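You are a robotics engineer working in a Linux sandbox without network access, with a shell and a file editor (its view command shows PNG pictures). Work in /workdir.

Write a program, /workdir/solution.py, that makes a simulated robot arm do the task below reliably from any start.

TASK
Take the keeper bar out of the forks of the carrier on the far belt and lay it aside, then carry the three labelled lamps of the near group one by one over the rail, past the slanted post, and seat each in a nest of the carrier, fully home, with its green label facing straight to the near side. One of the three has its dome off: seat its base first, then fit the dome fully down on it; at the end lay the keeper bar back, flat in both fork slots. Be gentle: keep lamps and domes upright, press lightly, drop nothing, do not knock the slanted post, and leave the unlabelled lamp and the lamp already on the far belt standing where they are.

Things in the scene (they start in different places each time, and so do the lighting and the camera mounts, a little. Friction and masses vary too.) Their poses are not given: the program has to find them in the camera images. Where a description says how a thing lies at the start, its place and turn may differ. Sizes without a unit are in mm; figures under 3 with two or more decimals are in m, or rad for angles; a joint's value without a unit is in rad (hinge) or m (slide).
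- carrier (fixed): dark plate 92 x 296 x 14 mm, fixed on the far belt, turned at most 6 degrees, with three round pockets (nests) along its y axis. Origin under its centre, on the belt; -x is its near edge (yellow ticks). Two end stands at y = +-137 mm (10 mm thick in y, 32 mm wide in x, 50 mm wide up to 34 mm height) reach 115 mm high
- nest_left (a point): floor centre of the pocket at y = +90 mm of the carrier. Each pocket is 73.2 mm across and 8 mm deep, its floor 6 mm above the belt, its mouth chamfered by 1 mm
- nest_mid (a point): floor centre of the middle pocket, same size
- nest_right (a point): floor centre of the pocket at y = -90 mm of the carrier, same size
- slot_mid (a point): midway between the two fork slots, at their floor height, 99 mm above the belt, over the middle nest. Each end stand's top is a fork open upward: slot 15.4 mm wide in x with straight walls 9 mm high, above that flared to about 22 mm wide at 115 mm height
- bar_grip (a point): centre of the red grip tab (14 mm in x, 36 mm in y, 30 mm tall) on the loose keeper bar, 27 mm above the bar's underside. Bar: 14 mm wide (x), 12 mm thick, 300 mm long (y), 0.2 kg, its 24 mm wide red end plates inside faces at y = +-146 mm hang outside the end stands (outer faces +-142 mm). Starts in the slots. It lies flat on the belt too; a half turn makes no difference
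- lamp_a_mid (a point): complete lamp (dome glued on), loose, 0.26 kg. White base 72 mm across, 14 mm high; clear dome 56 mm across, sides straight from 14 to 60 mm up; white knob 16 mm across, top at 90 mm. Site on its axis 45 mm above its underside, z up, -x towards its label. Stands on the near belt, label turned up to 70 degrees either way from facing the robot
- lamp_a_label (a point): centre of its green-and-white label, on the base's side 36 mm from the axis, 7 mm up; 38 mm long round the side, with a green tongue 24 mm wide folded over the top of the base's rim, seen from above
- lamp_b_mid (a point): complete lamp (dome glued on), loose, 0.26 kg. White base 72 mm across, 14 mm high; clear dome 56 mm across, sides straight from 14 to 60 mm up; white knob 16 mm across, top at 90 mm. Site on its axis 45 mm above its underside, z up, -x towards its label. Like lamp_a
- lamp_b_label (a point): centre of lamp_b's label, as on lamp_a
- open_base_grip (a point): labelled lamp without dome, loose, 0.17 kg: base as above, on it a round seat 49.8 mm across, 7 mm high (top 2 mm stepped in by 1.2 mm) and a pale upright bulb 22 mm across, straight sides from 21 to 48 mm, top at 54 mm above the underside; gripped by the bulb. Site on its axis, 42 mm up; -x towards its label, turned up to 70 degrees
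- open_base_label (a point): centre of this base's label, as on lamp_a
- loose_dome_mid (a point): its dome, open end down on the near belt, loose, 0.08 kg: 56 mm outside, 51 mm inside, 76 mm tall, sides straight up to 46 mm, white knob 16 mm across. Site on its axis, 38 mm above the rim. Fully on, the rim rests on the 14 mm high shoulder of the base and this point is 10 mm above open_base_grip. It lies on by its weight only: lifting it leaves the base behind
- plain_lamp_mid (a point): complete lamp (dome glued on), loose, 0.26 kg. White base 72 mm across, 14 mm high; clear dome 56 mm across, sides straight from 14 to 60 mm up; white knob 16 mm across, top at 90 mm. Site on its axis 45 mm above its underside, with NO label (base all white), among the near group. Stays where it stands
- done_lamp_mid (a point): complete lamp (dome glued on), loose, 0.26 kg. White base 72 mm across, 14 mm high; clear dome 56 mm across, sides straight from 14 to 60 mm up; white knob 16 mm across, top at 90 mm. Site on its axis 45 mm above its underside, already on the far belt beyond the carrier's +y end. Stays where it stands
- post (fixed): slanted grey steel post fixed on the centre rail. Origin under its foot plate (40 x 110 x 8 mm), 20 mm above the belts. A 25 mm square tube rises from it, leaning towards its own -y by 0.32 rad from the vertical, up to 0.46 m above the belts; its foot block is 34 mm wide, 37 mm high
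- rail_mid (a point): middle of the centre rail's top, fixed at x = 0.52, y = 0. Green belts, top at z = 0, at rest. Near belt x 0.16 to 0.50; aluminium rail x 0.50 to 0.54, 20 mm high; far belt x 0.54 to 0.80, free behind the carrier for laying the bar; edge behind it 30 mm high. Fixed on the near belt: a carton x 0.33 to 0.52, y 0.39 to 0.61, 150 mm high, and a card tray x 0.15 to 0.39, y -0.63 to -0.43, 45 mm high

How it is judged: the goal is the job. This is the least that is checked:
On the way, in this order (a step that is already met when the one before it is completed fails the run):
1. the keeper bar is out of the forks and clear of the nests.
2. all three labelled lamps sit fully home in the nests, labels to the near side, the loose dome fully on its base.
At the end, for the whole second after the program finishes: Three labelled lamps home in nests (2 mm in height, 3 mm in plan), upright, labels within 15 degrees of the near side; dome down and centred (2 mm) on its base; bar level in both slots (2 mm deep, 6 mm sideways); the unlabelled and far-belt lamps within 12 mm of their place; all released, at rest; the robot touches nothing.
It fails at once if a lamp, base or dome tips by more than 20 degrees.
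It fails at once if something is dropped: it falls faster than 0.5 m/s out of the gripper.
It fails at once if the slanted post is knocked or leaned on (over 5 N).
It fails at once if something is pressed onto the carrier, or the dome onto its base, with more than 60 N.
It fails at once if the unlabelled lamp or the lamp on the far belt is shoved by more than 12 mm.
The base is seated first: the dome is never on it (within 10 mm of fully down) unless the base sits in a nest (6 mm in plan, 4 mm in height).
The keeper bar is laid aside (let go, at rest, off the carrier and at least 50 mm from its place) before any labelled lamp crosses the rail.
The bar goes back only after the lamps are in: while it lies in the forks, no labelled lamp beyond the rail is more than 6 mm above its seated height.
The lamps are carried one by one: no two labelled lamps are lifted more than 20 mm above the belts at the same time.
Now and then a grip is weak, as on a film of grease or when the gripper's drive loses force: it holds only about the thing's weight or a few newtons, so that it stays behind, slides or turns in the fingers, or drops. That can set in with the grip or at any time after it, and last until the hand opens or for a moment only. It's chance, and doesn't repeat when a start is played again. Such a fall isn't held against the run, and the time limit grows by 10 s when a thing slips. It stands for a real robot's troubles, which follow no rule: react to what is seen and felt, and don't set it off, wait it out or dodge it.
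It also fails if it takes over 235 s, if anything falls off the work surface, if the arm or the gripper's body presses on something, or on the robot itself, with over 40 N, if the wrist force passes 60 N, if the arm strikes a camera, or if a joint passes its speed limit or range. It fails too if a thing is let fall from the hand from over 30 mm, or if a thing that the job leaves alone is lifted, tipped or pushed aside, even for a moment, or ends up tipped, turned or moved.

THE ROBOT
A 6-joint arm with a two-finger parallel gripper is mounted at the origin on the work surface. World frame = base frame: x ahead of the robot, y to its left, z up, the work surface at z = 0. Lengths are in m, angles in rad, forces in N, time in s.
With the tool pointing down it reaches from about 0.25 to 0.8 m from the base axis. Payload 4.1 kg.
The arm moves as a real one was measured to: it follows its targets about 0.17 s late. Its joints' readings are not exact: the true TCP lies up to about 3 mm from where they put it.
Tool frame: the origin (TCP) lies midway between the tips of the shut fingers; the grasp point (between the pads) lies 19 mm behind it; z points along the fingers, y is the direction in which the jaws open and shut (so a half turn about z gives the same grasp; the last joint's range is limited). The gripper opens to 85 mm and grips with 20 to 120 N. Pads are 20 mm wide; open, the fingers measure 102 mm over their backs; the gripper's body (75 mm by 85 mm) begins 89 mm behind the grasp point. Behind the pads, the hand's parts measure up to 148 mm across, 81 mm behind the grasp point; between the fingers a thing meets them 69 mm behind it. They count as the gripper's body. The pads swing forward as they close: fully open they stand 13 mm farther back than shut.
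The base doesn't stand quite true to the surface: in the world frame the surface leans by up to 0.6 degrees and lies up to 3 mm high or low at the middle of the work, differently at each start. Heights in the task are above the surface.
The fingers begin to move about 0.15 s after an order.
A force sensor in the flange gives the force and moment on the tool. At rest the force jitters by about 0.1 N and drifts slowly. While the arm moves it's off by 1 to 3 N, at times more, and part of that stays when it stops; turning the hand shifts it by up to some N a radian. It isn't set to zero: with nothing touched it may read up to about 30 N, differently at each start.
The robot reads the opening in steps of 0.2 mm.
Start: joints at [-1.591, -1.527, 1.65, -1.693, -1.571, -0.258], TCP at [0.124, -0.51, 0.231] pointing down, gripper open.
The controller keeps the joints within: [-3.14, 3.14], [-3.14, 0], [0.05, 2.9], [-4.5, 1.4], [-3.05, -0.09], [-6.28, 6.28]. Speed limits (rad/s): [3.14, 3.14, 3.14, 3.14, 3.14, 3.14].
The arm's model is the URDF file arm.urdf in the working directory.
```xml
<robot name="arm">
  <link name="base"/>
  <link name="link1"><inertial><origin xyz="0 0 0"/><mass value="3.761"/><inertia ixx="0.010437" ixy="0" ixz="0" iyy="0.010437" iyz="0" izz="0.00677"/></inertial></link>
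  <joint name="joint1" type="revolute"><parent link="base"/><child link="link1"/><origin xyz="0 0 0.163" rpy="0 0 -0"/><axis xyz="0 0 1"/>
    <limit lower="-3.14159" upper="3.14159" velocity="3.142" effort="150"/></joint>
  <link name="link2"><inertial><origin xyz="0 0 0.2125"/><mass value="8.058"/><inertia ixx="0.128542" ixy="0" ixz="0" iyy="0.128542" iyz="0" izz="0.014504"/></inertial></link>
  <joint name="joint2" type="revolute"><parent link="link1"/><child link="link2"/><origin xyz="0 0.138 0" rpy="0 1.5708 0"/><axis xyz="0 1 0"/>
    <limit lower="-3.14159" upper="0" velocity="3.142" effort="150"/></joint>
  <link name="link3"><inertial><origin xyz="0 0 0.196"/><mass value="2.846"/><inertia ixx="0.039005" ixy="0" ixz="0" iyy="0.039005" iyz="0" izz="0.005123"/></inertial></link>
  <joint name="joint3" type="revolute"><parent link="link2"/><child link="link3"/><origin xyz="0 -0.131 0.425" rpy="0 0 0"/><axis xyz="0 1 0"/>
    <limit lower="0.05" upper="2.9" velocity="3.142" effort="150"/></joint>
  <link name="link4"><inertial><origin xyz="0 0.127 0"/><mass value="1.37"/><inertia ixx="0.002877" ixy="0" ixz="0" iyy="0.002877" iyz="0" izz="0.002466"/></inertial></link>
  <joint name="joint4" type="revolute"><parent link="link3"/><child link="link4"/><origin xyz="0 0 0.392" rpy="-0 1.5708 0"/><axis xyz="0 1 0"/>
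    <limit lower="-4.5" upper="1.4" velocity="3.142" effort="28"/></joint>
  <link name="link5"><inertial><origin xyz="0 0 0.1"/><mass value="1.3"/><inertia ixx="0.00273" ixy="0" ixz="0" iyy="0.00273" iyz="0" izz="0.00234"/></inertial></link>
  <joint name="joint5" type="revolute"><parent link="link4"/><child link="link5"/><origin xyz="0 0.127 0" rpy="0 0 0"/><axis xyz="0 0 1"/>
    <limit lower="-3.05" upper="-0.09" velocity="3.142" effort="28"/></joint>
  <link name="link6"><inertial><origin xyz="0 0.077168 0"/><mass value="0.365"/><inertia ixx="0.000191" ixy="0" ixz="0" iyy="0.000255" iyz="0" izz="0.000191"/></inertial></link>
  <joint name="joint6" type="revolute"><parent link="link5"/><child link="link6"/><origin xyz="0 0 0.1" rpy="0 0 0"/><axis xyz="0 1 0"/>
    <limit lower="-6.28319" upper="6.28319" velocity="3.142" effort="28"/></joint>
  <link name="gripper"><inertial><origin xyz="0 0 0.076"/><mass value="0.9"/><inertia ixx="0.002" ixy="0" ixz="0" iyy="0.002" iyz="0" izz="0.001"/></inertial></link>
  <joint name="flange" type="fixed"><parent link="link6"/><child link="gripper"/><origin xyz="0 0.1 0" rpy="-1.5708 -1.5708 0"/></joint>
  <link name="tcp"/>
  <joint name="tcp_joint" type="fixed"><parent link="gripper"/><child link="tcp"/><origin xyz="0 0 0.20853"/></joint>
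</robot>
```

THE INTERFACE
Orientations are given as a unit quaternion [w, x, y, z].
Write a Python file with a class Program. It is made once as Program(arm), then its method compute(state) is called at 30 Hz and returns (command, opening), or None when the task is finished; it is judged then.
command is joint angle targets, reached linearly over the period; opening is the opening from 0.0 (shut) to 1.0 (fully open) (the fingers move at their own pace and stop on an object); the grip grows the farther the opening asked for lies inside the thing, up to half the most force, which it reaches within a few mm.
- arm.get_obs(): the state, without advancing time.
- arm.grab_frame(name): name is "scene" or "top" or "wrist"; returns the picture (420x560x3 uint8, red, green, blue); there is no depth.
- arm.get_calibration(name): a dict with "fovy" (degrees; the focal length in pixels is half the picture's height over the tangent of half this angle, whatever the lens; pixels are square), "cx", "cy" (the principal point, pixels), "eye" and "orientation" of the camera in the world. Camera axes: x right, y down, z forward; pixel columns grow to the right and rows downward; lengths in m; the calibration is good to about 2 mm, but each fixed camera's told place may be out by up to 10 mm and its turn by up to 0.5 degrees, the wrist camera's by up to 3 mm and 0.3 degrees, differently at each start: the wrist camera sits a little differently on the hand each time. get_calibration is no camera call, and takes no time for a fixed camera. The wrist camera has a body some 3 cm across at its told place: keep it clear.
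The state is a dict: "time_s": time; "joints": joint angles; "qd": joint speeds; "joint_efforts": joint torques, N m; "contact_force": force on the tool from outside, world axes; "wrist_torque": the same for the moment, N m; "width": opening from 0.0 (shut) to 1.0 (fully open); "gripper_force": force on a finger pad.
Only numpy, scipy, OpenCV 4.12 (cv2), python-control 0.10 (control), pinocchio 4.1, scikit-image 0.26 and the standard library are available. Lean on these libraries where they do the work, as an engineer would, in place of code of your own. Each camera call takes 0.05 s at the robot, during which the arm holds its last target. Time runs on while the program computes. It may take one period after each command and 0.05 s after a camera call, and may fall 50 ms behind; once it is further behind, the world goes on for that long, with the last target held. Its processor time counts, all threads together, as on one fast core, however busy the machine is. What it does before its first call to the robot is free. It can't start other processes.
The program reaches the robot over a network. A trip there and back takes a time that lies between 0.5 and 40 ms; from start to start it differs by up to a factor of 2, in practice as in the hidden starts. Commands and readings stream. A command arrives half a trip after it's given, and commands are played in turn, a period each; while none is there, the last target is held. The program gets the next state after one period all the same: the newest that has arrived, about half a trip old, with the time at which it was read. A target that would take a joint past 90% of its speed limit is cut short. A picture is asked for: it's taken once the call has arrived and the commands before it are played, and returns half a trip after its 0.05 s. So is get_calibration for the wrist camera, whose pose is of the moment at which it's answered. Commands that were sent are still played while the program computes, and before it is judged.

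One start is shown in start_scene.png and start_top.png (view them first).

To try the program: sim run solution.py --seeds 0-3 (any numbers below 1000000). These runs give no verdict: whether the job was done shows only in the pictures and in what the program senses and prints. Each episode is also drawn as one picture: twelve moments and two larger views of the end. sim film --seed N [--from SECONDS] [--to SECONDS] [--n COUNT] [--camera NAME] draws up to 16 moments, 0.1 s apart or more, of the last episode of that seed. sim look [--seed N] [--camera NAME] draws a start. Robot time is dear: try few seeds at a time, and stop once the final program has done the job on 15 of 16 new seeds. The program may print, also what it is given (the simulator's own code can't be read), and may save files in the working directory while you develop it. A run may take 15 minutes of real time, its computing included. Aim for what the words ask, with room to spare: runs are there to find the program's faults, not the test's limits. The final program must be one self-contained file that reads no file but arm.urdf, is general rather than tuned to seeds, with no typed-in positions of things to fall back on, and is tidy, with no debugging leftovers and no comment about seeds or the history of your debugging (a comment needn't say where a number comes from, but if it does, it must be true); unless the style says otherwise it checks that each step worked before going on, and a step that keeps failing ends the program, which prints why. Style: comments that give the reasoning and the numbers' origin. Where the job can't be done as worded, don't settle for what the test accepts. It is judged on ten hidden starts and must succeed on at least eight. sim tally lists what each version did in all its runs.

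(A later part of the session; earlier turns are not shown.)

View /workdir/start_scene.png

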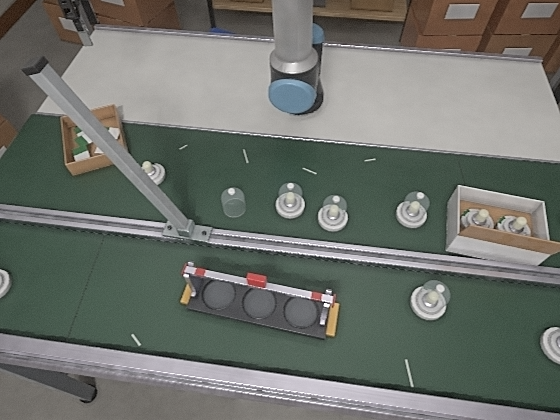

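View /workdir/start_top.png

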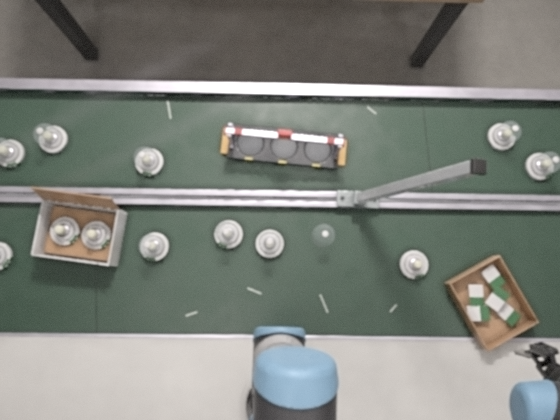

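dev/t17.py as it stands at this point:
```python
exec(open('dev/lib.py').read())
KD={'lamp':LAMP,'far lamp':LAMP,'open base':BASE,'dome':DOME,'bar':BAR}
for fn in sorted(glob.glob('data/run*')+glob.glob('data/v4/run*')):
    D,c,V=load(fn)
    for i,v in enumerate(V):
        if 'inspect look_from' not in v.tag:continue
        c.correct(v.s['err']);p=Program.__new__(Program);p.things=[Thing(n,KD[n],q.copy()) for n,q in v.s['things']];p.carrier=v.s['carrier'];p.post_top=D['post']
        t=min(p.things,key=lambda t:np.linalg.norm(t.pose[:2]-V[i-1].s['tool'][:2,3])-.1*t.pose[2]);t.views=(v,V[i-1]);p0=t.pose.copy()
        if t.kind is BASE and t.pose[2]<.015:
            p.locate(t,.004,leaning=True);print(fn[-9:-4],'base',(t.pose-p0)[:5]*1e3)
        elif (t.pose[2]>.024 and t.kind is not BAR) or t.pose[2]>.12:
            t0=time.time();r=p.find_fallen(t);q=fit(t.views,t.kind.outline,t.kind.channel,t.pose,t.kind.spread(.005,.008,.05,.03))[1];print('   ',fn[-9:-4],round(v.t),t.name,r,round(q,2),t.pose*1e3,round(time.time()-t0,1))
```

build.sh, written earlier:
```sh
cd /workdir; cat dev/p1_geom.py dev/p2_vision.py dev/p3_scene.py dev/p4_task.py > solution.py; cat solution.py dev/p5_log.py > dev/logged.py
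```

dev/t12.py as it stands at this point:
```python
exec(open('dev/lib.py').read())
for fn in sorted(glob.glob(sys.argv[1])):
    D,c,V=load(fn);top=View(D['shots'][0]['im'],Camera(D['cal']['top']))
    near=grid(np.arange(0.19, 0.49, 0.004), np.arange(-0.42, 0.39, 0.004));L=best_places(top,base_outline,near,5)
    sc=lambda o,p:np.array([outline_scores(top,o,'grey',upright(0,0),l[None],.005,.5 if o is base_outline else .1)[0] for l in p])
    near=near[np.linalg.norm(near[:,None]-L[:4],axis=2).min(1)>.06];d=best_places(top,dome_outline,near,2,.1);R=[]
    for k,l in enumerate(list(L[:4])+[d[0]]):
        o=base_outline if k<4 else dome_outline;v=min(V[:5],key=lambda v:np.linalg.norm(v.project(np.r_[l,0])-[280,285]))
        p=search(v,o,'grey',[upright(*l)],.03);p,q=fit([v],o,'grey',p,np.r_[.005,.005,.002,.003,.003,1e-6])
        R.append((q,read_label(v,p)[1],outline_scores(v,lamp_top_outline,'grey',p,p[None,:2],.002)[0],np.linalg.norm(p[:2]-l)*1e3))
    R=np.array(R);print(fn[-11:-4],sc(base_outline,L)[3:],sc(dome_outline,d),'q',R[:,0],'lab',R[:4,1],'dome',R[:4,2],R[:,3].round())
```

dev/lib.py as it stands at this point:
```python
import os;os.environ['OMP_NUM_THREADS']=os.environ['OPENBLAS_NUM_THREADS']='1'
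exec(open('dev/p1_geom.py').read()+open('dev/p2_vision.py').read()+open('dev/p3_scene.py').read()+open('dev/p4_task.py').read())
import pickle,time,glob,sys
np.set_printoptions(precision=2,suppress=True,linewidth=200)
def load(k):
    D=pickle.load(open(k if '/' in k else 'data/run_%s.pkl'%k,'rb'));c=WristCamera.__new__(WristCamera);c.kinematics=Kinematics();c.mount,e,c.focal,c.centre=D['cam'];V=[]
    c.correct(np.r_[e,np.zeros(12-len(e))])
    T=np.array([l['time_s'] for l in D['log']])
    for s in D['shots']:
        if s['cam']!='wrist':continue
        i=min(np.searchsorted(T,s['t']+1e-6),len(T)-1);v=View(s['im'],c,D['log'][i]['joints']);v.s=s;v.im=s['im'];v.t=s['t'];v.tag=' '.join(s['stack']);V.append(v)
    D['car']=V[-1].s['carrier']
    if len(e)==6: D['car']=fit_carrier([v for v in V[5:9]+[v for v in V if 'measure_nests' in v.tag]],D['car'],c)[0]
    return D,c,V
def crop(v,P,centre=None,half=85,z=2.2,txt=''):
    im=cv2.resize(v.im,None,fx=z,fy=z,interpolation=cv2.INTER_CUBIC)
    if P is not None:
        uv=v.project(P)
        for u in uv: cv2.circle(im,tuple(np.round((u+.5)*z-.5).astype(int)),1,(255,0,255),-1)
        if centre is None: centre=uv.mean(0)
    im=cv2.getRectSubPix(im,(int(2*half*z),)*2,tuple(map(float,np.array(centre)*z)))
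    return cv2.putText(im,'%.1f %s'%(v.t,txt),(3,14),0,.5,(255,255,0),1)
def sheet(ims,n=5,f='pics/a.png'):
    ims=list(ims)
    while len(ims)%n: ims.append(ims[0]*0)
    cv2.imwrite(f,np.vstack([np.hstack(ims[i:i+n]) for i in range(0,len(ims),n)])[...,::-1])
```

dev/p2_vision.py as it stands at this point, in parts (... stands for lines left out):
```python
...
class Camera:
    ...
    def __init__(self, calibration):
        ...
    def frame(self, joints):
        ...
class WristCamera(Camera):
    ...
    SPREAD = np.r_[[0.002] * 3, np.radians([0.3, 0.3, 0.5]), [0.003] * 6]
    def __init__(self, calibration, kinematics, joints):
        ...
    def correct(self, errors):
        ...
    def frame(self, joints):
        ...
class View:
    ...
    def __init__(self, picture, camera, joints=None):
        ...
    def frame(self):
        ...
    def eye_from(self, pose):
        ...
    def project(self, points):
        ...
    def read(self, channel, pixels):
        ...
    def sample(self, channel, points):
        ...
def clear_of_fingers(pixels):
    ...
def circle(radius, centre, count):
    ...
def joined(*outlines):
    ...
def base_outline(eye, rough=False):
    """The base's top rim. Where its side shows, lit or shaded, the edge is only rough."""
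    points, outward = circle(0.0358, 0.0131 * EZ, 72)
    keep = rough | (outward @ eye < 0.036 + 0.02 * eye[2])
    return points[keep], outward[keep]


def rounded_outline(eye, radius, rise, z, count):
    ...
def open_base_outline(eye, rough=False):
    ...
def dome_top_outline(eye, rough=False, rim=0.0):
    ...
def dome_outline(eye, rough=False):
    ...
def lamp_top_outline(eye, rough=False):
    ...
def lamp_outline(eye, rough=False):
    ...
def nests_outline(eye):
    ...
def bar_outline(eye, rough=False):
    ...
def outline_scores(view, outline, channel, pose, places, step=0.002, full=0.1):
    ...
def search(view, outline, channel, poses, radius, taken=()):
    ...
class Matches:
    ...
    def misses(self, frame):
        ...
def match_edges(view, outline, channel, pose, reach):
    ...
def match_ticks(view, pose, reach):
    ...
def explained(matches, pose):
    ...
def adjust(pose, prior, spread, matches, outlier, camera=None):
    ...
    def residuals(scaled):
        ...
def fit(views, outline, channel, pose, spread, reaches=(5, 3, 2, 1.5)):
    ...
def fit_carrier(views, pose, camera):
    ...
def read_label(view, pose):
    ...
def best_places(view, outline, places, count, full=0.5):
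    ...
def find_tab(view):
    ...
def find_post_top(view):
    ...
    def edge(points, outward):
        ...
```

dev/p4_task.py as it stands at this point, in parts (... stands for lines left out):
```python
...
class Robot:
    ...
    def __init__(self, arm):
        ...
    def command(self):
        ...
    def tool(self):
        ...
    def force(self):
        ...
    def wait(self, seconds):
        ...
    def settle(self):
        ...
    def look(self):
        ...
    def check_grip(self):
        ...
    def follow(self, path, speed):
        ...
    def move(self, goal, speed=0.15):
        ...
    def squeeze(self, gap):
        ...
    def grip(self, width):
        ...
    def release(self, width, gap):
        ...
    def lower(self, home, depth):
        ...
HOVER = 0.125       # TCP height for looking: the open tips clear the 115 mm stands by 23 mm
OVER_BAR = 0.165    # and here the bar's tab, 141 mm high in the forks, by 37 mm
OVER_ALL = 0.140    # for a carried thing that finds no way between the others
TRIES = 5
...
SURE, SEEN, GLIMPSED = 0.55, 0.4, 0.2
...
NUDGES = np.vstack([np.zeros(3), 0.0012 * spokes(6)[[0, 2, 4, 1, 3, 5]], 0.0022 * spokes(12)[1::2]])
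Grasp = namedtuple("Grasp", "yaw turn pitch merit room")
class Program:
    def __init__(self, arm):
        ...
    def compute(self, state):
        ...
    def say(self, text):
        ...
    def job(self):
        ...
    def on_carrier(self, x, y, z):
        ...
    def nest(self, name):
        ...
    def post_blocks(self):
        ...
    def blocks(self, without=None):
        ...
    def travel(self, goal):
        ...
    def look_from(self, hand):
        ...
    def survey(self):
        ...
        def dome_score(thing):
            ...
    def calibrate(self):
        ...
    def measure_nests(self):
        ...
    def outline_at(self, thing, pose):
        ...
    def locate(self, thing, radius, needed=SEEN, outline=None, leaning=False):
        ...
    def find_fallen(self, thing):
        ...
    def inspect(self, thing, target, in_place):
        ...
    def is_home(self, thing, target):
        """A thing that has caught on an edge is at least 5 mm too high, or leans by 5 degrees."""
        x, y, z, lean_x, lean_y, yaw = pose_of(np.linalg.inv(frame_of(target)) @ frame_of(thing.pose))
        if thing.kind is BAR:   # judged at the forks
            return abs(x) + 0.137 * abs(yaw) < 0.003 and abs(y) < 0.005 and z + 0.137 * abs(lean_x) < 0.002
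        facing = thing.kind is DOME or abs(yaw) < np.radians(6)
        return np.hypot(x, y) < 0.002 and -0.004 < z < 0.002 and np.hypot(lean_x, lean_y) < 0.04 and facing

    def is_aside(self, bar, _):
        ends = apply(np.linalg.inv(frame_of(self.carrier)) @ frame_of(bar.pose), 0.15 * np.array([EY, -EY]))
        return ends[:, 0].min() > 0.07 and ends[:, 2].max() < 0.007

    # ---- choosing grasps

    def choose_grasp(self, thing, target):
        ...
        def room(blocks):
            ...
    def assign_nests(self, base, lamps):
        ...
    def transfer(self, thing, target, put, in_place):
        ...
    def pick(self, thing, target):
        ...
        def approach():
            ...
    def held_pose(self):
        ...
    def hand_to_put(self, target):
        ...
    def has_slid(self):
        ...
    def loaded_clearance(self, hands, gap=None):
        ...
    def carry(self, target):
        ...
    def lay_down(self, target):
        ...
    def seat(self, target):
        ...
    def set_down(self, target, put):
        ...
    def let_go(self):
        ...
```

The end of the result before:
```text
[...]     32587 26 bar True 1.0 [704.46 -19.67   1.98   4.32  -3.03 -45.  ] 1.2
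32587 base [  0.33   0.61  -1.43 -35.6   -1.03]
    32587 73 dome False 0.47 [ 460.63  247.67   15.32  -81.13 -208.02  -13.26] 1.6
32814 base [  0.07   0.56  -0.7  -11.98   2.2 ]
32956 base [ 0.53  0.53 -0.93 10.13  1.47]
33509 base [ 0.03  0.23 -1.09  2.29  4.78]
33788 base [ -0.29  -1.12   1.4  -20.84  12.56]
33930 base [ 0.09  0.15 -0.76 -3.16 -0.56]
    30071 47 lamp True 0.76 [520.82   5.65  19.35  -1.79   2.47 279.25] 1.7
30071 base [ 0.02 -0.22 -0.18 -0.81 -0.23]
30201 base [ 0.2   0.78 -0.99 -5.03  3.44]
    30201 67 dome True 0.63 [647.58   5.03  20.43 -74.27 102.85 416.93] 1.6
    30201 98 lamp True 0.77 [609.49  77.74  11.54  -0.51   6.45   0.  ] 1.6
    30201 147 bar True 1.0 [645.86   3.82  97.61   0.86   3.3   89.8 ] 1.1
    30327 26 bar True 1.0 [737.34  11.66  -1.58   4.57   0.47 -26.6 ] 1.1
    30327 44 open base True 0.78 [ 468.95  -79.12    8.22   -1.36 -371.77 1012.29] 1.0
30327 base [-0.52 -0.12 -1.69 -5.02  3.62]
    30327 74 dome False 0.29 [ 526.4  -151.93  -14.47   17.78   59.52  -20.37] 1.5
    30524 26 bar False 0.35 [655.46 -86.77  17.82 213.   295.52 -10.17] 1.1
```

```bash
cd /workdir; cat > dev/t18.py <<'E'
exec(open('dev/lib.py').read())
KD={'lamp':LAMP,'far lamp':LAMP,'open base':BASE,'dome':DOME,'bar':BAR};R={}
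class RB:
    def look(s):yield;return s.v
    def check_grip(s):pass
    def tool(s):return s.v.camera.kinematics.forward(s.v.joints)
for fn in sorted(glob.glob('data/run*')):
    D,c,V=load(fn)
    for i,v in enumerate(V[:-3]):
        if not v.tag.endswith('pick look') or not V[i+1].s['held']:continue
        c.correct(v.s['err']);p=Program.__new__(Program);p.things=[Thing(n,KD[n],q.copy()) for n,q in v.s['things']];p.robot=r=RB();r.v=v
        t=min(p.things,key=lambda t:np.linalg.norm(t.pose[:2]-v.s['tool'][:2,3])+(t.name!=V[i+1].s['held']));k=t.kind
        q,p.match=fit([v],p.outline_at(t,t.pose),k.channel,t.pose,k.spread(.0005,.0002,.003,.003),(3,2,1.5));p.held=t;p.in_hand=h=np.linalg.inv(r.tool())@frame_of(q)
        R.setdefault(t.name,[]).append(np.r_[(q-t.pose)[:3]@r.tool()[:3,:3]*1e3,p.match])
        for w in V[i+1:i+4]:
            if not w.s['held']:break
            r.v=w;g=p.has_slid();next(g)
            try:next(g)
            except StopIteration as e:
                if e.value:print(fn[-9:-4],round(w.t,1),t.name,(p.in_hand-h)[:3,3]*1e3);break
for n,r in R.items():print(n,len(r),np.mean(r,0),np.std(r,0),np.abs(r).max(0))
E
python3 dev/t18.py | tail -4; python3 - <<'E'
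exec(open('dev/ed.py').read())
s=open('dev/p2_vision.py').read()
s=sub(s,'''    """The base's top rim.''',"    return points[keep]",'''    """The base's top rim. It is only rough along the label, and where the side shows."""
    points, outward = circle(0.0358, 0.0131 * EZ, 72)
    keep = rough | (outward @ eye < 0.036 + 0.02 * eye[2]) & (outward[:, 0] > -np.cos(np.radians(32)))
''')
open('dev/p2_vision.py','w').write(s)
s=open('dev/p4_task.py').read()
s=sub(s,"        return np.hypot(x, y) < 0.002","\n    def is_aside",'''        lean = np.hypot(lean_x, lean_y)     # read to about 0.01, on the open base only to 0.03
        level = lean < (0.06 if thing.kind is BASE else 0.04) and z + 0.036 * lean < 0.003
        return np.hypot(x, y) < 0.002 and -0.004 < z < 0.002 and level and facing
''')
s=rep(s,'''"""A thing that has caught on an edge is at least 5 mm too high, or leans by 5 degrees."""''','''"""A thing that rests on the edge of its fit is 5 mm or more too high, on one side at least."""''')
open('dev/p4_task.py','w').write(s)
E
python3 dev/t18.py; python3 dev/t17.py; python3 dev/t12.py 'data/run*' | cut -c30-
```

```text
bar 48 [-0.1  -0.13 -0.04  0.82] [0.15 0.27 0.06 0.08] [0.35 0.84 0.16 0.97]
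lamp 45 [ 0.05 -0.01  0.09  0.7 ] [0.13 0.08 0.08 0.07] [0.32 0.19 0.33 0.84]
open base 26 [0.21 0.15 0.01 0.56] [0.17 0.26 0.04 0.05] [0.53 0.58 0.13 0.69]
dome 24 [-0.06 -0.01  0.17  0.81] [0.14 0.14 0.08 0.08] [0.51 0.31 0.31 0.91]
29266 35.3 bar [-0.42 -0.21 -3.43]
29266 48.9 bar [-0.43 -0.27 -4.56]
29266 62.0 bar [-0.39 -0.36 -4.64]
30187 68.9 open base [ 1.87 -0.5   3.77]
30201 143.6 bar [-1.96  0.36 25.16]
30310 161.0 bar [-0.91 -0.01 37.77]
30358 102.2 lamp [1.85 0.   7.4 ]
30358 117.3 lamp [ 0.05 -0.11  4.55]
30378 45.2 open base [ 2.49  0.88 35.08]
31368 78.5 lamp [-2.17 -0.06  8.34]
33788 61.1 lamp [-0.03 -0.19  4.42]
bar 48 [-0.1  -0.13 -0.04  0.82] [0.15 0.27 0.06 0.08] [0.35 0.84 0.16 0.97]
lamp 45 [ 0.05 -0.    0.08  0.73] [0.13 0.08 0.08 0.07] [0.32 0.21 0.3  0.87]
open base 26 [0.2  0.1  0.02 0.58] [0.17 0.25 0.04 0.06] [0.52 0.56 0.08 0.7 ]
dome 24 [-0.06 -0.01  0.17  0.81] [0.14 0.14 0.08 0.08] [0.51 0.31 0.31 0.91]
    28064 65 open base True 0.99 [ 428.94 -135.9    -1.07    2.53    1.12  907.57] 1.1
28064 base [ 0.06  0.46 -1.91  2.68  6.02]
28733 base [ 0.14  0.67 -1.29 -0.51  9.22]
29266 base [ 0.08  0.3   0.1  14.85 -0.98]
29480 base [ 0.2   0.69 -0.81 10.15 16.27]
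30071 base [ 0.   -0.16  0.01  1.97  1.33]
30187 base [ 0.51 -0.22 -0.21  5.53 -4.55]
30187 base [  0.99  -0.26   3.5  -10.04 -29.09]
30187 base [-0.52 -0.16 -0.09  6.25  8.66]
30201 base [ 0.25  0.87 -1.25 -4.24  1.19]
    30201 67 dome True 0.63 [647.58   5.03  20.43 -74.27 102.85 416.93] 1.7
    30201 98 lamp True 0.79 [609.54  77.71  11.43  -0.58   5.79   0.  ] 1.8
    30201 147 bar True 1.0 [645.86   3.82  97.61   0.86   3.3   89.8 ] 1.2
    30310 75 open base True 1.0 [401.93 -87.51   2.21  -0.74   1.04 -69.81] 1.1
30310 base [ 0.11  0.13 -0.37  4.49  3.56]
    30310 105 dome True 0.88 [451.62  97.58   1.07   3.67   7.81 -12.99] 1.6
    30310 164 bar True 1.0 [633.79 -41.62 100.83  -1.94   2.04 -30.59] 1.3
30327 base [-0.44  0.26 -0.97 -4.35  3.66]
30335 base [-0.15 -0.4  -0.47 16.4  15.23]
30358 base [ -0.44  -0.16  -0.17 -20.59   8.84]
    30378 49 open base True 0.98 [ 637.4     2.78    8.2    -0.18   -1.69 -157.08] 1.2
30378 base [ 0.13  0.58 -2.74  1.62  7.91]
    30378 131 lamp True 0.74 [ 546.57  -74.17   17.54   -0.22  491.1  -680.68] 2.0
30524 base [-0.23  0.46 -0.99 -2.33  7.79]
31083 base [ 0.37  0.4  -0.62 -9.46 -8.65]
31368 base [-0.41  0.04 -0.85 -9.71 -1.55]
31495 base [  0.14   0.17  -0.71 -13.29   2.67]
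    32587 26 bar True 1.0 [704.46 -19.67   1.98   4.32  -3.03 -45.  ] 1.3
32587 base [  0.4    0.62  -1.55 -35.97  -2.88]
    32587 73 dome False 0.47 [ 460.63  247.67   15.32  -81.13 -208.02  -13.26] 1.7
32814 base [  0.15   0.58  -0.85 -12.03  -0.25]
32956 base [ 0.54  0.53 -0.96 10.1   1.37]
33509 base [ 0.08  0.2  -1.11  0.62  4.08]
33788 base [ -0.21  -0.97   1.02 -18.45  11.82]
33930 base [ 0.15  0.14 -0.76 -3.27 -2.1 ]
    30071 47 lamp True 0.82 [520.82   5.72  19.23  -1.84   2.14 279.25] 1.8
30071 base [ 0.06 -0.19 -0.35 -1.5  -1.47]
30201 base [ 0.25  0.87 -1.25 -4.24  1.19]
    30201 67 dome True 0.63 [647.58   5.03  20.43 -74.27 102.85 416.93] 1.7
    30201 98 lamp True 0.79 [609.54  77.71  11.43  -0.58   5.79   0.  ] 1.8
    30201 147 bar True 1.0 [645.86   3.82  97.61   0.86   3.3   89.8 ] 1.4
    30327 26 bar True 1.0 [737.34  11.66  -1.58   4.57   0.47 -26.6 ] 1.3
    30327 44 open base True 0.77 [ 469.07  -79.12    8.47    0.24 -373.01 1012.29] 1.2
30327 base [-0.46 -0.11 -1.75 -5.27  2.8 ]
    30327 74 dome False 0.29 [ 526.4  -151.93  -14.47   17.78   59.52  -20.37] 1.8
    30524 26 bar False 0.35 [655.46 -86.77  17.82 213.   295.52 -10.17] 1.4
 q [1.   0.95 0.82 0.97 0.91] lab [1.   0.   0.93 1.  ] dome [-0.01  0.99  1.    1.  ] [1. 4. 5. 4. 5.]
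6] q [1.   0.82 0.77 1.   0.94] lab [1.   0.94 0.93 0.  ] dome [0.07 0.99 1.   0.99] [10.  9.  9.  9. 12.]
5] q [0.97 1.   1.   0.97 0.94] lab [0. 1. 1. 1.] dome [0.85 0.98 0.   0.87] [10. 11. 12.  8. 12.]
1] q [1.   0.87 0.89 0.82 0.9 ] lab [1.   0.   1.   0.73] dome [-0.1   0.94  0.99  0.99] [10. 11. 11.  8. 14.]
5] q [0.95 0.85 1.   1.   0.94] lab [1.   0.66 0.   1.  ] dome [0.97 0.88 0.95 0.19] [ 6.  2. 10.  3.  7.]
 ] q [1.   0.9  0.87 0.74 0.93] lab [1.  1.  0.  0.7] dome [-0.11  0.96  0.93  0.98] [ 6.  8. 10.  8.  3.]
4] q [0.95 0.93 0.88 0.88 0.91] lab [0.   1.   1.   0.99] dome [ 0.99 -0.15  0.94  0.99] [17. 18. 19. 16. 16.]
 ] q [0.97 0.84 0.97 1.   0.91] lab [0.   0.92 1.   1.  ] dome [0.95 0.99 0.98 0.05] [12. 12. 11. 13.  7.]
4] q [1.   0.92 0.74 0.79 0.92] lab [1.   0.   0.92 0.92] dome [-0.    1.    1.    0.99] [2. 2. 2. 4. 2.]
2] q [1.   1.   1.   1.   0.93] lab [0. 1. 1. 1.] dome [0.99 0.99 0.07 0.99] [8. 6. 8. 4. 4.]
5] q [0.89 1.   0.89 0.82 0.84] lab [0.   1.   1.   0.83] dome [ 0.73 -0.11  0.93  0.83] [13. 13. 10. 14. 10.]
7] q [0.9  1.   0.9  0.77 0.9 ] lab [0.   1.   1.   0.71] dome [ 0.97 -0.01  1.    0.99] [6. 8. 6. 6. 7.]
2] q [1.   0.92 1.   0.97 0.7 ] lab [1. 1. 0. 1.] dome [0.38 0.92 0.7  0.76] [ 8.  6.  8. 10. 12.]
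4] q [0.89 1.   0.82 0.95 0.9 ] lab [0.85 1.   0.87 0.  ] dome [0.99 0.13 0.93 0.98] [4. 4. 6. 4. 5.]
8] q [1.   0.95 0.92 0.89 0.92] lab [1. 1. 0. 1.] dome [0.07 1.   1.   1.  ] [ 8. 10.  8. 13.  7.]
3] q [0.92 0.92 1.   0.89 0.91] lab [1. 0. 1. 1.] dome [ 0.97  0.93 -0.11  0.93] [11. 15. 14. 13. 13.]
5] q [0.93 0.93 0.9  0.93 0.95] lab [0.   1.   0.98 1.  ] dome [ 1.   -0.06  1.    1.  ] [14. 13. 14. 12. 17.]
 ] q [0.95 0.95 1.   0.95 0.93] lab [0. 1. 1. 1.] dome [1.   0.99 1.   0.06] [10. 15. 13. 16. 10.]
5] q [0.89 0.95 0.97 1.   0.91] lab [1. 1. 1. 0.] dome [0.99 0.99 0.15 1.  ] [4. 7. 8. 4. 3.]
6] q [1.   0.89 0.89 0.87 0.72] lab [1.   0.99 0.   0.82] dome [-0.15  0.92  0.8   0.78] [12. 10. 10. 12. 12.]
4] q [0.95 1.   0.97 0.97 0.93] lab [1. 1. 1. 0.] dome [0.98 0.09 0.99 1.  ] [3. 4. 5. 6. 8.]
1] q [0.97 1.   0.92 0.92 0.93] lab [0. 1. 1. 1.] dome [1.   0.07 1.   0.93] [2. 4. 5. 4. 5.]
```

```bash
cd /workdir && sh dev/build.sh && wc solution.py && awk 'length>110' solution.py; sed -n 1,520p solution.py
```

```bash
cd /workdir && sed -n 521,1000p solution.py
```

```bash
cd /workdir && sed -n 1001,1500p solution.py
```

```text
 1275  7613 60919 solution.py
"""Seat three labelled lamps in a carrier, fit the loose dome and put the keeper bar back.

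The fits leave 0.6 mm of play, while the cameras and the arm are several mm out. So the
top camera only says where to look. The wrist camera measures everything by fitting
known outlines to edges, after its mount and the joints' offsets have been calibrated on
the carrier. A thing in the hand is measured again, and the last millimetres are felt with
the force sensor. Every move of a thing ends with a look at it, and starts over if it has
slipped or is not in place.

Units are m, rad, N and s. Sizes come from the task's description unless a comment says
otherwise; margins and thresholds are chosen. A thing's pose is (x, y, z, lean about x,
lean about y, yaw) of the centre of its underside. The hand's pose is (x, y, z, yaw,
pitch, roll) of the TCP: yaw is the bearing of the camera's side of the hand, and pitch
leans the hand towards that side.
"""
from collections import namedtuple
from dataclasses import dataclass
from itertools import permutations, product

import cv2
import numpy as np
import pinocchio as pin
from scipy import ndimage
from scipy.optimize import least_squares
from scipy.spatial.transform import Rotation
from skimage.graph import route_through_array

PERIOD = 1 / 30
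EX, EY, EZ = np.eye(3)
UP = np.eye(6)[2]                   # added to a pose

FULL_GAP = 0.085
PAD_BEHIND_TCP = 0.019
RAIL_X = 0.52
NEST_Y = {"left": 0.09, "middle": 0.0, "right": -0.09}
NEST_FLOOR = 0.006
PLATE_TOP = 0.014
SHOULDER = 0.014                    # where the dome's rim rests on a base
SLOT_FLOOR = 0.099
POST_LEAN = 0.32
# Centres of the carrier's yellow ticks; x measured against the nest floors.
TICKS = np.array([[-0.0435, y, PLATE_TOP] for y in NEST_Y.values()])


class Trouble(Exception):
    """A step did not work; it may be tried again."""


class Slip(Trouble):
    """The thing has moved in the fingers or has left them."""


class GiveUp(Exception):
    """The job cannot go on."""


# ---------------------------------------------------------------------------- geometry

def transform(rotation, origin):
    matrix = np.eye(4)
    matrix[:3, :3], matrix[:3, 3] = rotation, origin
    return matrix


def apply(matrix, points):
    return points @ matrix[:3, :3].T + matrix[:3, 3]


def frame_of(pose):
    return transform(pin.exp3(np.array([pose[3], pose[4], 0.0])) @ pin.exp3(pose[5] * EZ), pose[:3])


def pose_of(matrix):
    lean = np.cross(EZ, matrix[:3, 2])
    lean /= np.sinc(np.arcsin(np.linalg.norm(lean)) / np.pi)
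    level = pin.exp3(-lean) @ matrix[:3, 0]
    return np.r_[matrix[:3, 3], lean[:2], np.arctan2(level[1], level[0])]


def upright(x, y, z=0.0, yaw=0.0):
    return np.array([x, y, z, 0.0, 0.0, yaw])


def hand_rotation(hand):
    """Rotation matrix of one hand pose, or of each in an array of them."""
    return Rotation.from_euler("ZYX", hand[..., 3:] + [0, 0, np.pi]).as_matrix()


def hand_frame(hand):
    return transform(hand_rotation(hand), hand[:3])


def hand_of(matrix, near):
    """The hand pose of a tool frame, with its yaw within half a turn of `near`."""
    yaw, pitch, roll = Rotation.from_matrix(matrix[:3, :3]).as_euler("ZYX")
    return np.r_[matrix[:3, 3], near + wrap(yaw - near), pitch, wrap(roll - np.pi)]


def at_height(hand, z):
    return np.r_[hand[:2], z, hand[3:]]


def bearing(angle):
    return np.stack([np.cos(angle), np.sin(angle), np.zeros_like(angle)], -1)


def spokes(count):
    return bearing(np.arange(count) * 2 * np.pi / count)


def wrap(angle):
    return (angle + np.pi) % (2 * np.pi) - np.pi


def grid(*axes):
    return np.stack(np.meshgrid(*axes, indexing="ij"), -1).reshape(-1, len(axes))


def pad_retreat(gap):
    """The pads swing on an arc: a parabola through the 13 mm given for a fully open hand."""
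    return 0.013 * (gap / FULL_GAP) ** 2


class Kinematics:
    def __init__(self):
        self.model = pin.buildModelFromUrdf("arm.urdf")
        self.data = self.model.createData()
        self.tcp = self.model.getFrameId("tcp")
        self.offsets = np.zeros(6)      # true joint angles less their readings

    def forward(self, joints):
        pin.framesForwardKinematics(self.model, self.data, joints + self.offsets)
        return self.data.oMf[self.tcp].homogeneous.copy()

    def inverse(self, target, joints):
        """Newton steps from nearby joints, which keeps the arm in its configuration."""
        for _ in range(10):
            error = pin.log6(pin.SE3(self.forward(joints)).actInv(pin.SE3(target))).vector
            if np.abs(error).max() < 1e-6:
                break
            jacobian = pin.computeFrameJacobian(self.model, self.data, joints + self.offsets, self.tcp)
            joints = joints + np.linalg.solve(jacobian, error)
        return joints


# ------------------------------------------------------------------------------ vision

class Camera:
    """A fixed pinhole camera."""

    def __init__(self, calibration):
        rotation = Rotation.from_quat(np.roll(calibration["orientation"], -1)).as_matrix()
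        self.told = transform(rotation, calibration["eye"])
        self.focal = 420 / 2 / np.tan(np.radians(calibration["fovy"]) / 2)
        self.centre = np.array([calibration["cx"], calibration["cy"]])

    def frame(self, joints):
        return self.told


class WristCamera(Camera):
    """Its pose has two sources of error: its mount on the hand, and the joints' readings."""
    # Expected sizes. 3 mrad in a joint is the 3 mm that the TCP may be out, at about 1 m.
    SPREAD = np.r_[[0.002] * 3, np.radians([0.3, 0.3, 0.5]), [0.003] * 6]

    def __init__(self, calibration, kinematics, joints):
        super().__init__(calibration)
        self.kinematics = kinematics
        self.mount = np.linalg.inv(kinematics.forward(joints)) @ self.told
        self.errors = np.zeros(12)

    def correct(self, errors):
        self.errors, self.kinematics.offsets = errors, errors[6:]

    def frame(self, joints):
        return self.kinematics.forward(joints) @ self.mount @ frame_of(self.errors)


class View:
    """One picture, split into the channels that the things stand out in."""

    def __init__(self, picture, camera, joints=None):
        self.camera, self.joints = camera, joints
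        picture = picture.astype(np.float32)
        red, green, blue = cv2.split(picture)
        grey, yellow = cv2.cvtColor(picture, cv2.COLOR_RGB2GRAY), np.minimum(red, green) - blue
        self.channels = {
            "grey": grey,
            "red": np.maximum(red - green, 0),
            "green": (green - (red + blue) / 2) / (green + 5),
            "yellow": yellow,
            "cream": np.maximum(grey + 3 * yellow, 0),      # the bulb outshines its white base
        }

    @property
    def frame(self):
        return self.camera.frame(self.joints)

    def eye_from(self, pose):
        """The camera's place in the frame of a thing."""
        return apply(np.linalg.inv(frame_of(pose)), self.frame[:3, 3])

    def project(self, points):
        frame = self.frame
        local = (points - frame[:3, 3]) @ frame[:3, :3]
        return local[..., :2] / local[..., 2:] * self.camera.focal + self.camera.centre

    def read(self, channel, pixels):
        """Channel values at an (m, n, 2) array of pixels."""
        return cv2.remap(self.channels[channel], pixels.astype(np.float32), None,
                         cv2.INTER_LINEAR, borderMode=cv2.BORDER_REPLICATE)

    def sample(self, channel, points):
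        return self.read(channel, self.project(points))


def clear_of_fingers(pixels):
    """Which wrist pixels show the scene, not the open hand (measured; about 10 px to spare)."""
    across, row = np.abs(pixels[..., 0] - 280), pixels[..., 1]
    return (row > 8) & ((row < 235) & (across < 272) | (row < 355) & (across < 72))


# An outline gives, for a camera at `eye` in the thing's frame, points on the thing's
# edges and the directions in which the picture gets darker there; if `rough`, also edges
# that help to find it but would bias a fit. Their sizes were measured by fitting them to
# wrist pictures from several sides, so they differ a little from the nominal ones.

def circle(radius, centre, count):
    return centre + radius * spokes(count), spokes(count)


def joined(*outlines):
    return tuple(np.vstack(part) for part in zip(*outlines))


def base_outline(eye, rough=False):
    """The base's top rim. It is only rough along the label, and where the side shows."""
    points, outward = circle(0.0358, 0.0131 * EZ, 72)
    keep = rough | (outward @ eye < 0.036 + 0.02 * eye[2]) & (outward[:, 0] > -np.cos(np.radians(32)))
    return points[keep], outward[keep]


def rounded_outline(eye, radius, rise, z, count):
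    """Silhouette of an ellipsoid about the axis: that of a sphere, scaled."""
    scale = np.array([radius, radius, rise])
    towards = (eye - z * EZ) / scale
    distance = np.linalg.norm(towards)
    ring = Rotation.align_vectors(towards, EZ)[0].apply(spokes(count))
    points = (towards / distance ** 2 + ring * np.sqrt(1 - distance ** -2)) * scale
    outward = ring * scale
    return points + z * EZ, outward / np.linalg.norm(outward, axis=1, keepdims=True)


def open_base_outline(eye, rough=False):
    """The rim alone hardly shows a lean; the bulb's round top, 30 mm above it, does."""
    points, outward = rounded_outline(eye, 0.0109, 0.008, 0.0422, 36)
    curved = points[:, 2] >= 0.0422
    return joined(base_outline(eye, rough), (points[curved], outward[curved]))


def dome_top_outline(eye, rough=False, rim=0.0):
    """The knob and the far side of the dome's curved top.

    In glare the knob may be all that shows, so it gets more points in a rough search.
    """
    points, outward = rounded_outline(eye, 0.0278, 0.0202, rim + 0.0457, 64)
    curved = points[:, 2] >= rim + 0.0457
    knob = rounded_outline(eye, 0.0075, 0.0026, rim + 0.0744, 48 if rough else 32)
    return joined((points[curved], outward[curved]), knob)


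def dome_outline(eye, rough=False):
    return joined(dome_top_outline(eye, rough), circle(0.0287, 0.0028 * EZ, 48))


def lamp_top_outline(eye, rough=False):
    return dome_top_outline(eye, rough, SHOULDER)


def lamp_outline(eye, rough=False):
    return joined(base_outline(eye, rough), lamp_top_outline(eye, rough))


def nests_outline(eye):
    """The pale disc on each nest's floor."""
    return joined(*(circle(0.0337, np.array([0, y, NEST_FLOOR]), 48) for y in NEST_Y.values()))


def bar_outline(eye, rough=False):
    """The red tab and the two red bands on the bar's top.

    Where a red side face is in view, the red ends at its foot and reflects in the
    metal; such edges are only rough.
    """
    parts = []
    along = np.linspace(-0.6, 0.6, 6)[:, None]
    for centre, half in (([0, 0, 0.0398], [0.0068, 0.0176, 0]),
                         ([0, 0.115, 0.0118], [0.0076, 0.0099, 0]),
                         ([0, -0.115, 0.0118], [0.0076, 0.0099, 0])):
        for outward, tangent in ((EX, EY), (-EX, EY), (EY, EX), (-EY, EX)):
            middle = centre + outward * half
            painted = centre[1] != 0 and outward[1] != 0
            if rough or painted or (eye - middle) @ outward < 0.01 * eye[2]:
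                parts.append((middle + along * tangent * half, np.tile(outward, (len(along), 1))))
    return joined(*parts)


def outline_scores(view, outline, channel, pose, places, step=0.002, full=0.1):
    """For each (x, y) in `places`, the share of the outline across which the picture darkens.

    The contrast, taken `step` to either side, saturates at `full`, so that a faint but
    complete outline beats a strong but partial one, in any light.
    """
    points, outward = outline(view.eye_from(np.r_[places.mean(0), pose[2:]]), rough=True)
    frame = frame_of(np.r_[0, 0, pose[2:]])
    shifts = np.c_[places, np.zeros(len(places))][:, None]
    inner, outer = (view.sample(channel, apply(frame, points + side * step * outward) + shifts)
                    for side in (-1, 1))
    return np.tanh(np.log((inner + 20) / (outer + 20)) / full).mean(1)


def search(view, outline, channel, poses, radius, taken=()):
    """The best match, to 2 mm, among some poses shifted by up to `radius` in plan.

    Places within a dome's width of those `taken` by other things are skipped.
    """
    steps = np.arange(-radius, radius + 0.001, 0.002)
    places = poses[0][:2] + grid(steps, steps)
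    for other in taken:
        places = places[np.linalg.norm(places - other, axis=1) > 0.05]
    scores = np.array([outline_scores(view, outline, channel, pose, places) for pose in poses])
    pose, place = np.unravel_index(scores.argmax(), scores.shape)
    return np.r_[places[place], poses[pose][2:]]


@dataclass
class Matches:
    """Points of a thing, the pixels they were seen at, and the directions that count."""
    view: View
    points: np.ndarray
    pixels: np.ndarray
    normals: np.ndarray
    sought: int

    def misses(self, frame):
        return ((self.view.project(apply(frame, self.points)) - self.pixels) * self.normals).sum(1)


def match_edges(view, outline, channel, pose, reach):
    """The steepest darkening within `reach` pixels of each point of the outline."""
    points, outward = outline(view.eye_from(pose))
    pixels = view.project(apply(frame_of(pose), points))
    normals = view.project(apply(frame_of(pose), points + 0.001 * outward)) - pixels
    normals /= np.linalg.norm(normals, axis=1, keepdims=True)
    offsets = np.arange(-reach - 1, reach + 1.1, 0.2)
    profiles = view.read(channel, pixels[:, None] + offsets[:, None] * normals[:, None])
    slopes = -ndimage.gaussian_filter1d(profiles, 3, order=1, mode="nearest")[:, 5:-5] / 0.2
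    best = slopes.argmax(1)
    pixels += offsets[5:-5][best, None] * normals
    # Slopes under 2 levels a pixel are taken for noise.
    found = (slopes.max(1) > 2) & (best > 0) & (best < slopes.shape[1] - 1)
    visible = clear_of_fingers(pixels)
    keep = found & visible
    return Matches(view, points[keep], pixels[keep], normals[keep], visible.sum())


def match_ticks(view, pose, reach):
    """Centres of the yellow blobs of a tick's size (about 20 x 5 mm) near the ticks."""
    yellow = view.channels["yellow"]
    mask = yellow > np.maximum(20, 0.15 * view.channels["grey"])
    _, labels, stats, centres = cv2.connectedComponentsWithStats(mask.astype(np.uint8))
    points, pixels = [], []
    for tick in TICKS:
        place = apply(frame_of(pose), tick)
        scale = view.camera.focal / np.linalg.norm(place - view.frame[:3, 3])
        size = stats[:, cv2.CC_STAT_AREA] / (0.020 * 0.005 * scale ** 2)
        away = np.linalg.norm(centres - view.project(place), axis=1) / scale
        away[(size < 0.5) | (size > 2)] = np.inf
        blob = away.argmin()
        ends = view.project(place + 0.012 * np.array([EY, -EY])) - view.project(place) + centres[blob]
        if away[blob] < reach and clear_of_fingers(ends).all():
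            near = cv2.dilate((labels == blob).astype(np.uint8), np.ones((5, 5)))
            moments = cv2.moments(np.maximum(yellow - 10, 0) * near)
            points += [tick, tick]
            pixels += 2 * [[moments["m10"] / moments["m00"], moments["m01"] / moments["m00"]]]
    # A centre averages a whole blob's edge: each of its coordinates counts as 8 edge points.
    normals = np.tile(np.eye(2), (len(points) // 2 * 8, 1))
    points, pixels = np.reshape(points * 8, (-1, 3)), np.reshape(pixels * 8, (-1, 2))
    return Matches(view, points, pixels, normals, len(normals))


def explained(matches, pose):
    """The share of the points sought that were found within a pixel of where `pose` puts them."""
    close = sum(np.sum(np.abs(match.misses(frame_of(pose))) < 1) for match in matches)
    return close / max(20, sum(match.sought for match in matches))


def adjust(pose, prior, spread, matches, outlier, camera=None):
    """Robust least squares for a pose and, if a camera is given, for its errors too.

    Misses beyond `outlier` pixels lose weight (Cauchy); the priors, scaled to a noise of
    half a pixel, do not. Returns the pose and the share of the sought points it explains.
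    """
    start = pose
    if camera:
        start, prior = np.r_[pose, camera.errors], np.r_[prior, 0 * camera.errors]
        spread = np.r_[spread, camera.SPREAD]

    def residuals(scaled):
        values = prior + scaled * spread
        if camera:
            camera.correct(values[6:])
        miss = np.concatenate([match.misses(frame_of(values)) for match in matches]) / outlier
        return np.r_[np.sign(miss) * np.sqrt(np.log1p(miss ** 2)) * outlier, 0.5 * scaled]

    best = prior + spread * least_squares(residuals, (start - prior) / spread, ftol=1e-4, max_nfev=20).x
    if camera:
        camera.correct(best[6:])
    return best[:6], explained(matches, best)


def fit(views, outline, channel, pose, spread, reaches=(5, 3, 2, 1.5)):
    """Pull a pose onto the edges in some views, with a narrowing search."""
    prior = pose
    for reach in reaches:
        matches = [match_edges(view, outline, channel, pose, reach) for view in views]
        pose, quality = adjust(pose, prior, spread, matches, reach / 5)
    return pose, quality


def fit_carrier(views, pose, camera):
    """The carrier's pose and the camera's errors, from views with the hand turned three ways."""
    prior, spread = upright(*pose[:2]), np.r_[0.02, 0.02, 0.004, 0.004, 0.004, 0.1]
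    ticks = [match_ticks(view, pose, 0.035) for view in views]
    pose, _ = adjust(pose, prior, spread, ticks, 10, camera)
    ticks = [match_ticks(view, pose, 0.005) for view in views]
    for reach in (2.5, 1.5):
        edges = [match_edges(view, nests_outline, "grey", pose, reach) for view in views]
        pose, quality = adjust(pose, prior, spread, ticks + edges, 0.4, camera)
    return pose, quality


def read_label(view, pose):
    """The base's yaw, and how fully its tongue shows (1 for all green, 0 for no label).

    The tongue, 24 mm wide on the 32 mm circle of the base's rim, spans 43 degrees.
    """
    rings = np.array([0.0305, 0.032, 0.0335])[:, None, None] * spokes(360) + SHOULDER * EZ
    green = view.sample("green", apply(frame_of(np.r_[pose[:5], 0]), rings)).mean(0)
    # Saturating early gives the part that is veiled by the dome its full weight.
    green = np.clip((green - np.median(green) - 0.03) / 0.06, 0, 1)
    cover = ndimage.uniform_filter1d(green, 43, mode="wrap")
    middle = ndimage.gaussian_filter1d(cover, 6, mode="wrap").argmax()
    return wrap(np.radians(middle) - np.pi), cover.max()


def best_places(view, outline, places, count, full=0.5):
    """The `count` best matches in the top view that lie at least a lamp's width apart.

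    A white base has a contrast of 0.5 to 0.9 there, the clear dome under 0.4 (measured).
    """
    # In strips, as the outline changes with the direction it is seen from.
    places = places[np.argsort(places[:, 1])]
    scores = np.concatenate([outline_scores(view, outline, "grey", upright(0, 0), strip, 0.005, full)
                             for strip in np.array_split(places, 4)])
    found = []
    for _ in range(count):
        found.append(places[scores.argmax()])
        scores[np.linalg.norm(places - found[-1], axis=1) < 0.07] = -1
    return np.array(found)


def find_tab(view):
    """Where the top view is reddest over the far belt, at the height of the bar's tab."""
    xs, ys = np.arange(0.54, 0.80, 0.002), np.arange(-0.3, 0.3, 0.002)
    places = grid(xs, ys, [SLOT_FLOOR + 0.035]).reshape(len(xs), len(ys), 3)
    red = view.sample("red", places) - np.maximum(view.sample("yellow", places), 0)
    return places.reshape(-1, 3)[ndimage.gaussian_filter(red, 6).argmax(), :2]


def find_post_top(view):
    """The post's upper end, from the grey stripe that its tube draws over the green belt."""
    x, y, yaw = grid(RAIL_X + np.arange(-0.02, 0.021, 0.004), np.arange(-0.36, 0.0, 0.003),
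                     np.radians(np.arange(-24, 25, 2))).T
    lean = np.tan(POST_LEAN) * bearing(yaw - np.pi / 2) + EZ
    # The lowest part is left out: it is seen against the rail.
    axis = np.c_[x, y, np.full_like(x, 0.02)][:, None] + lean[:, None] * np.linspace(0.16, 0.44, 8)[:, None]
    end = axis[:, -1:] + 0.005 * np.array([-EX, EX])

    def edge(points, outward):
        inner, outer = (np.vstack([view.sample("green", part + away * outward)
                                   for part in np.array_split(points, 4)]) for away in (0.008, 0.018))
        return (outer - inner).mean(1)

    # The rail is such a stripe too, but has no end: each of the three edges must be there.
    edges = np.maximum([edge(axis, EX), edge(axis, -EX), edge(end, -EY)], 0)
    return axis[edges.prod(0).argmax(), -1]


# ------------------------------------------------------------------- things, clearance

@dataclass
class Block:
    """An obstacle: a box whose upright edges are rounded by `radius`, grown by `margin`."""
    frame: np.ndarray
    half: np.ndarray
    radius: float = 0.0
    margin: float = 0.0

    def distance(self, points):
        beyond = np.abs((points - self.frame[:3, 3]) @ self.frame[:3, :3]) - self.half

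        def combine(a, b):
            return np.hypot(np.maximum(a, 0), np.maximum(b, 0)) + np.minimum(np.maximum(a, b), 0)

        return combine(combine(beyond[..., 0], beyond[..., 1]) - self.radius, beyond[..., 2]) - self.margin


def block(xs, ys, zs, frame=np.eye(4), radius=0.0, margin=0.0):
    low, high = np.array([xs, ys, zs], float).T
```

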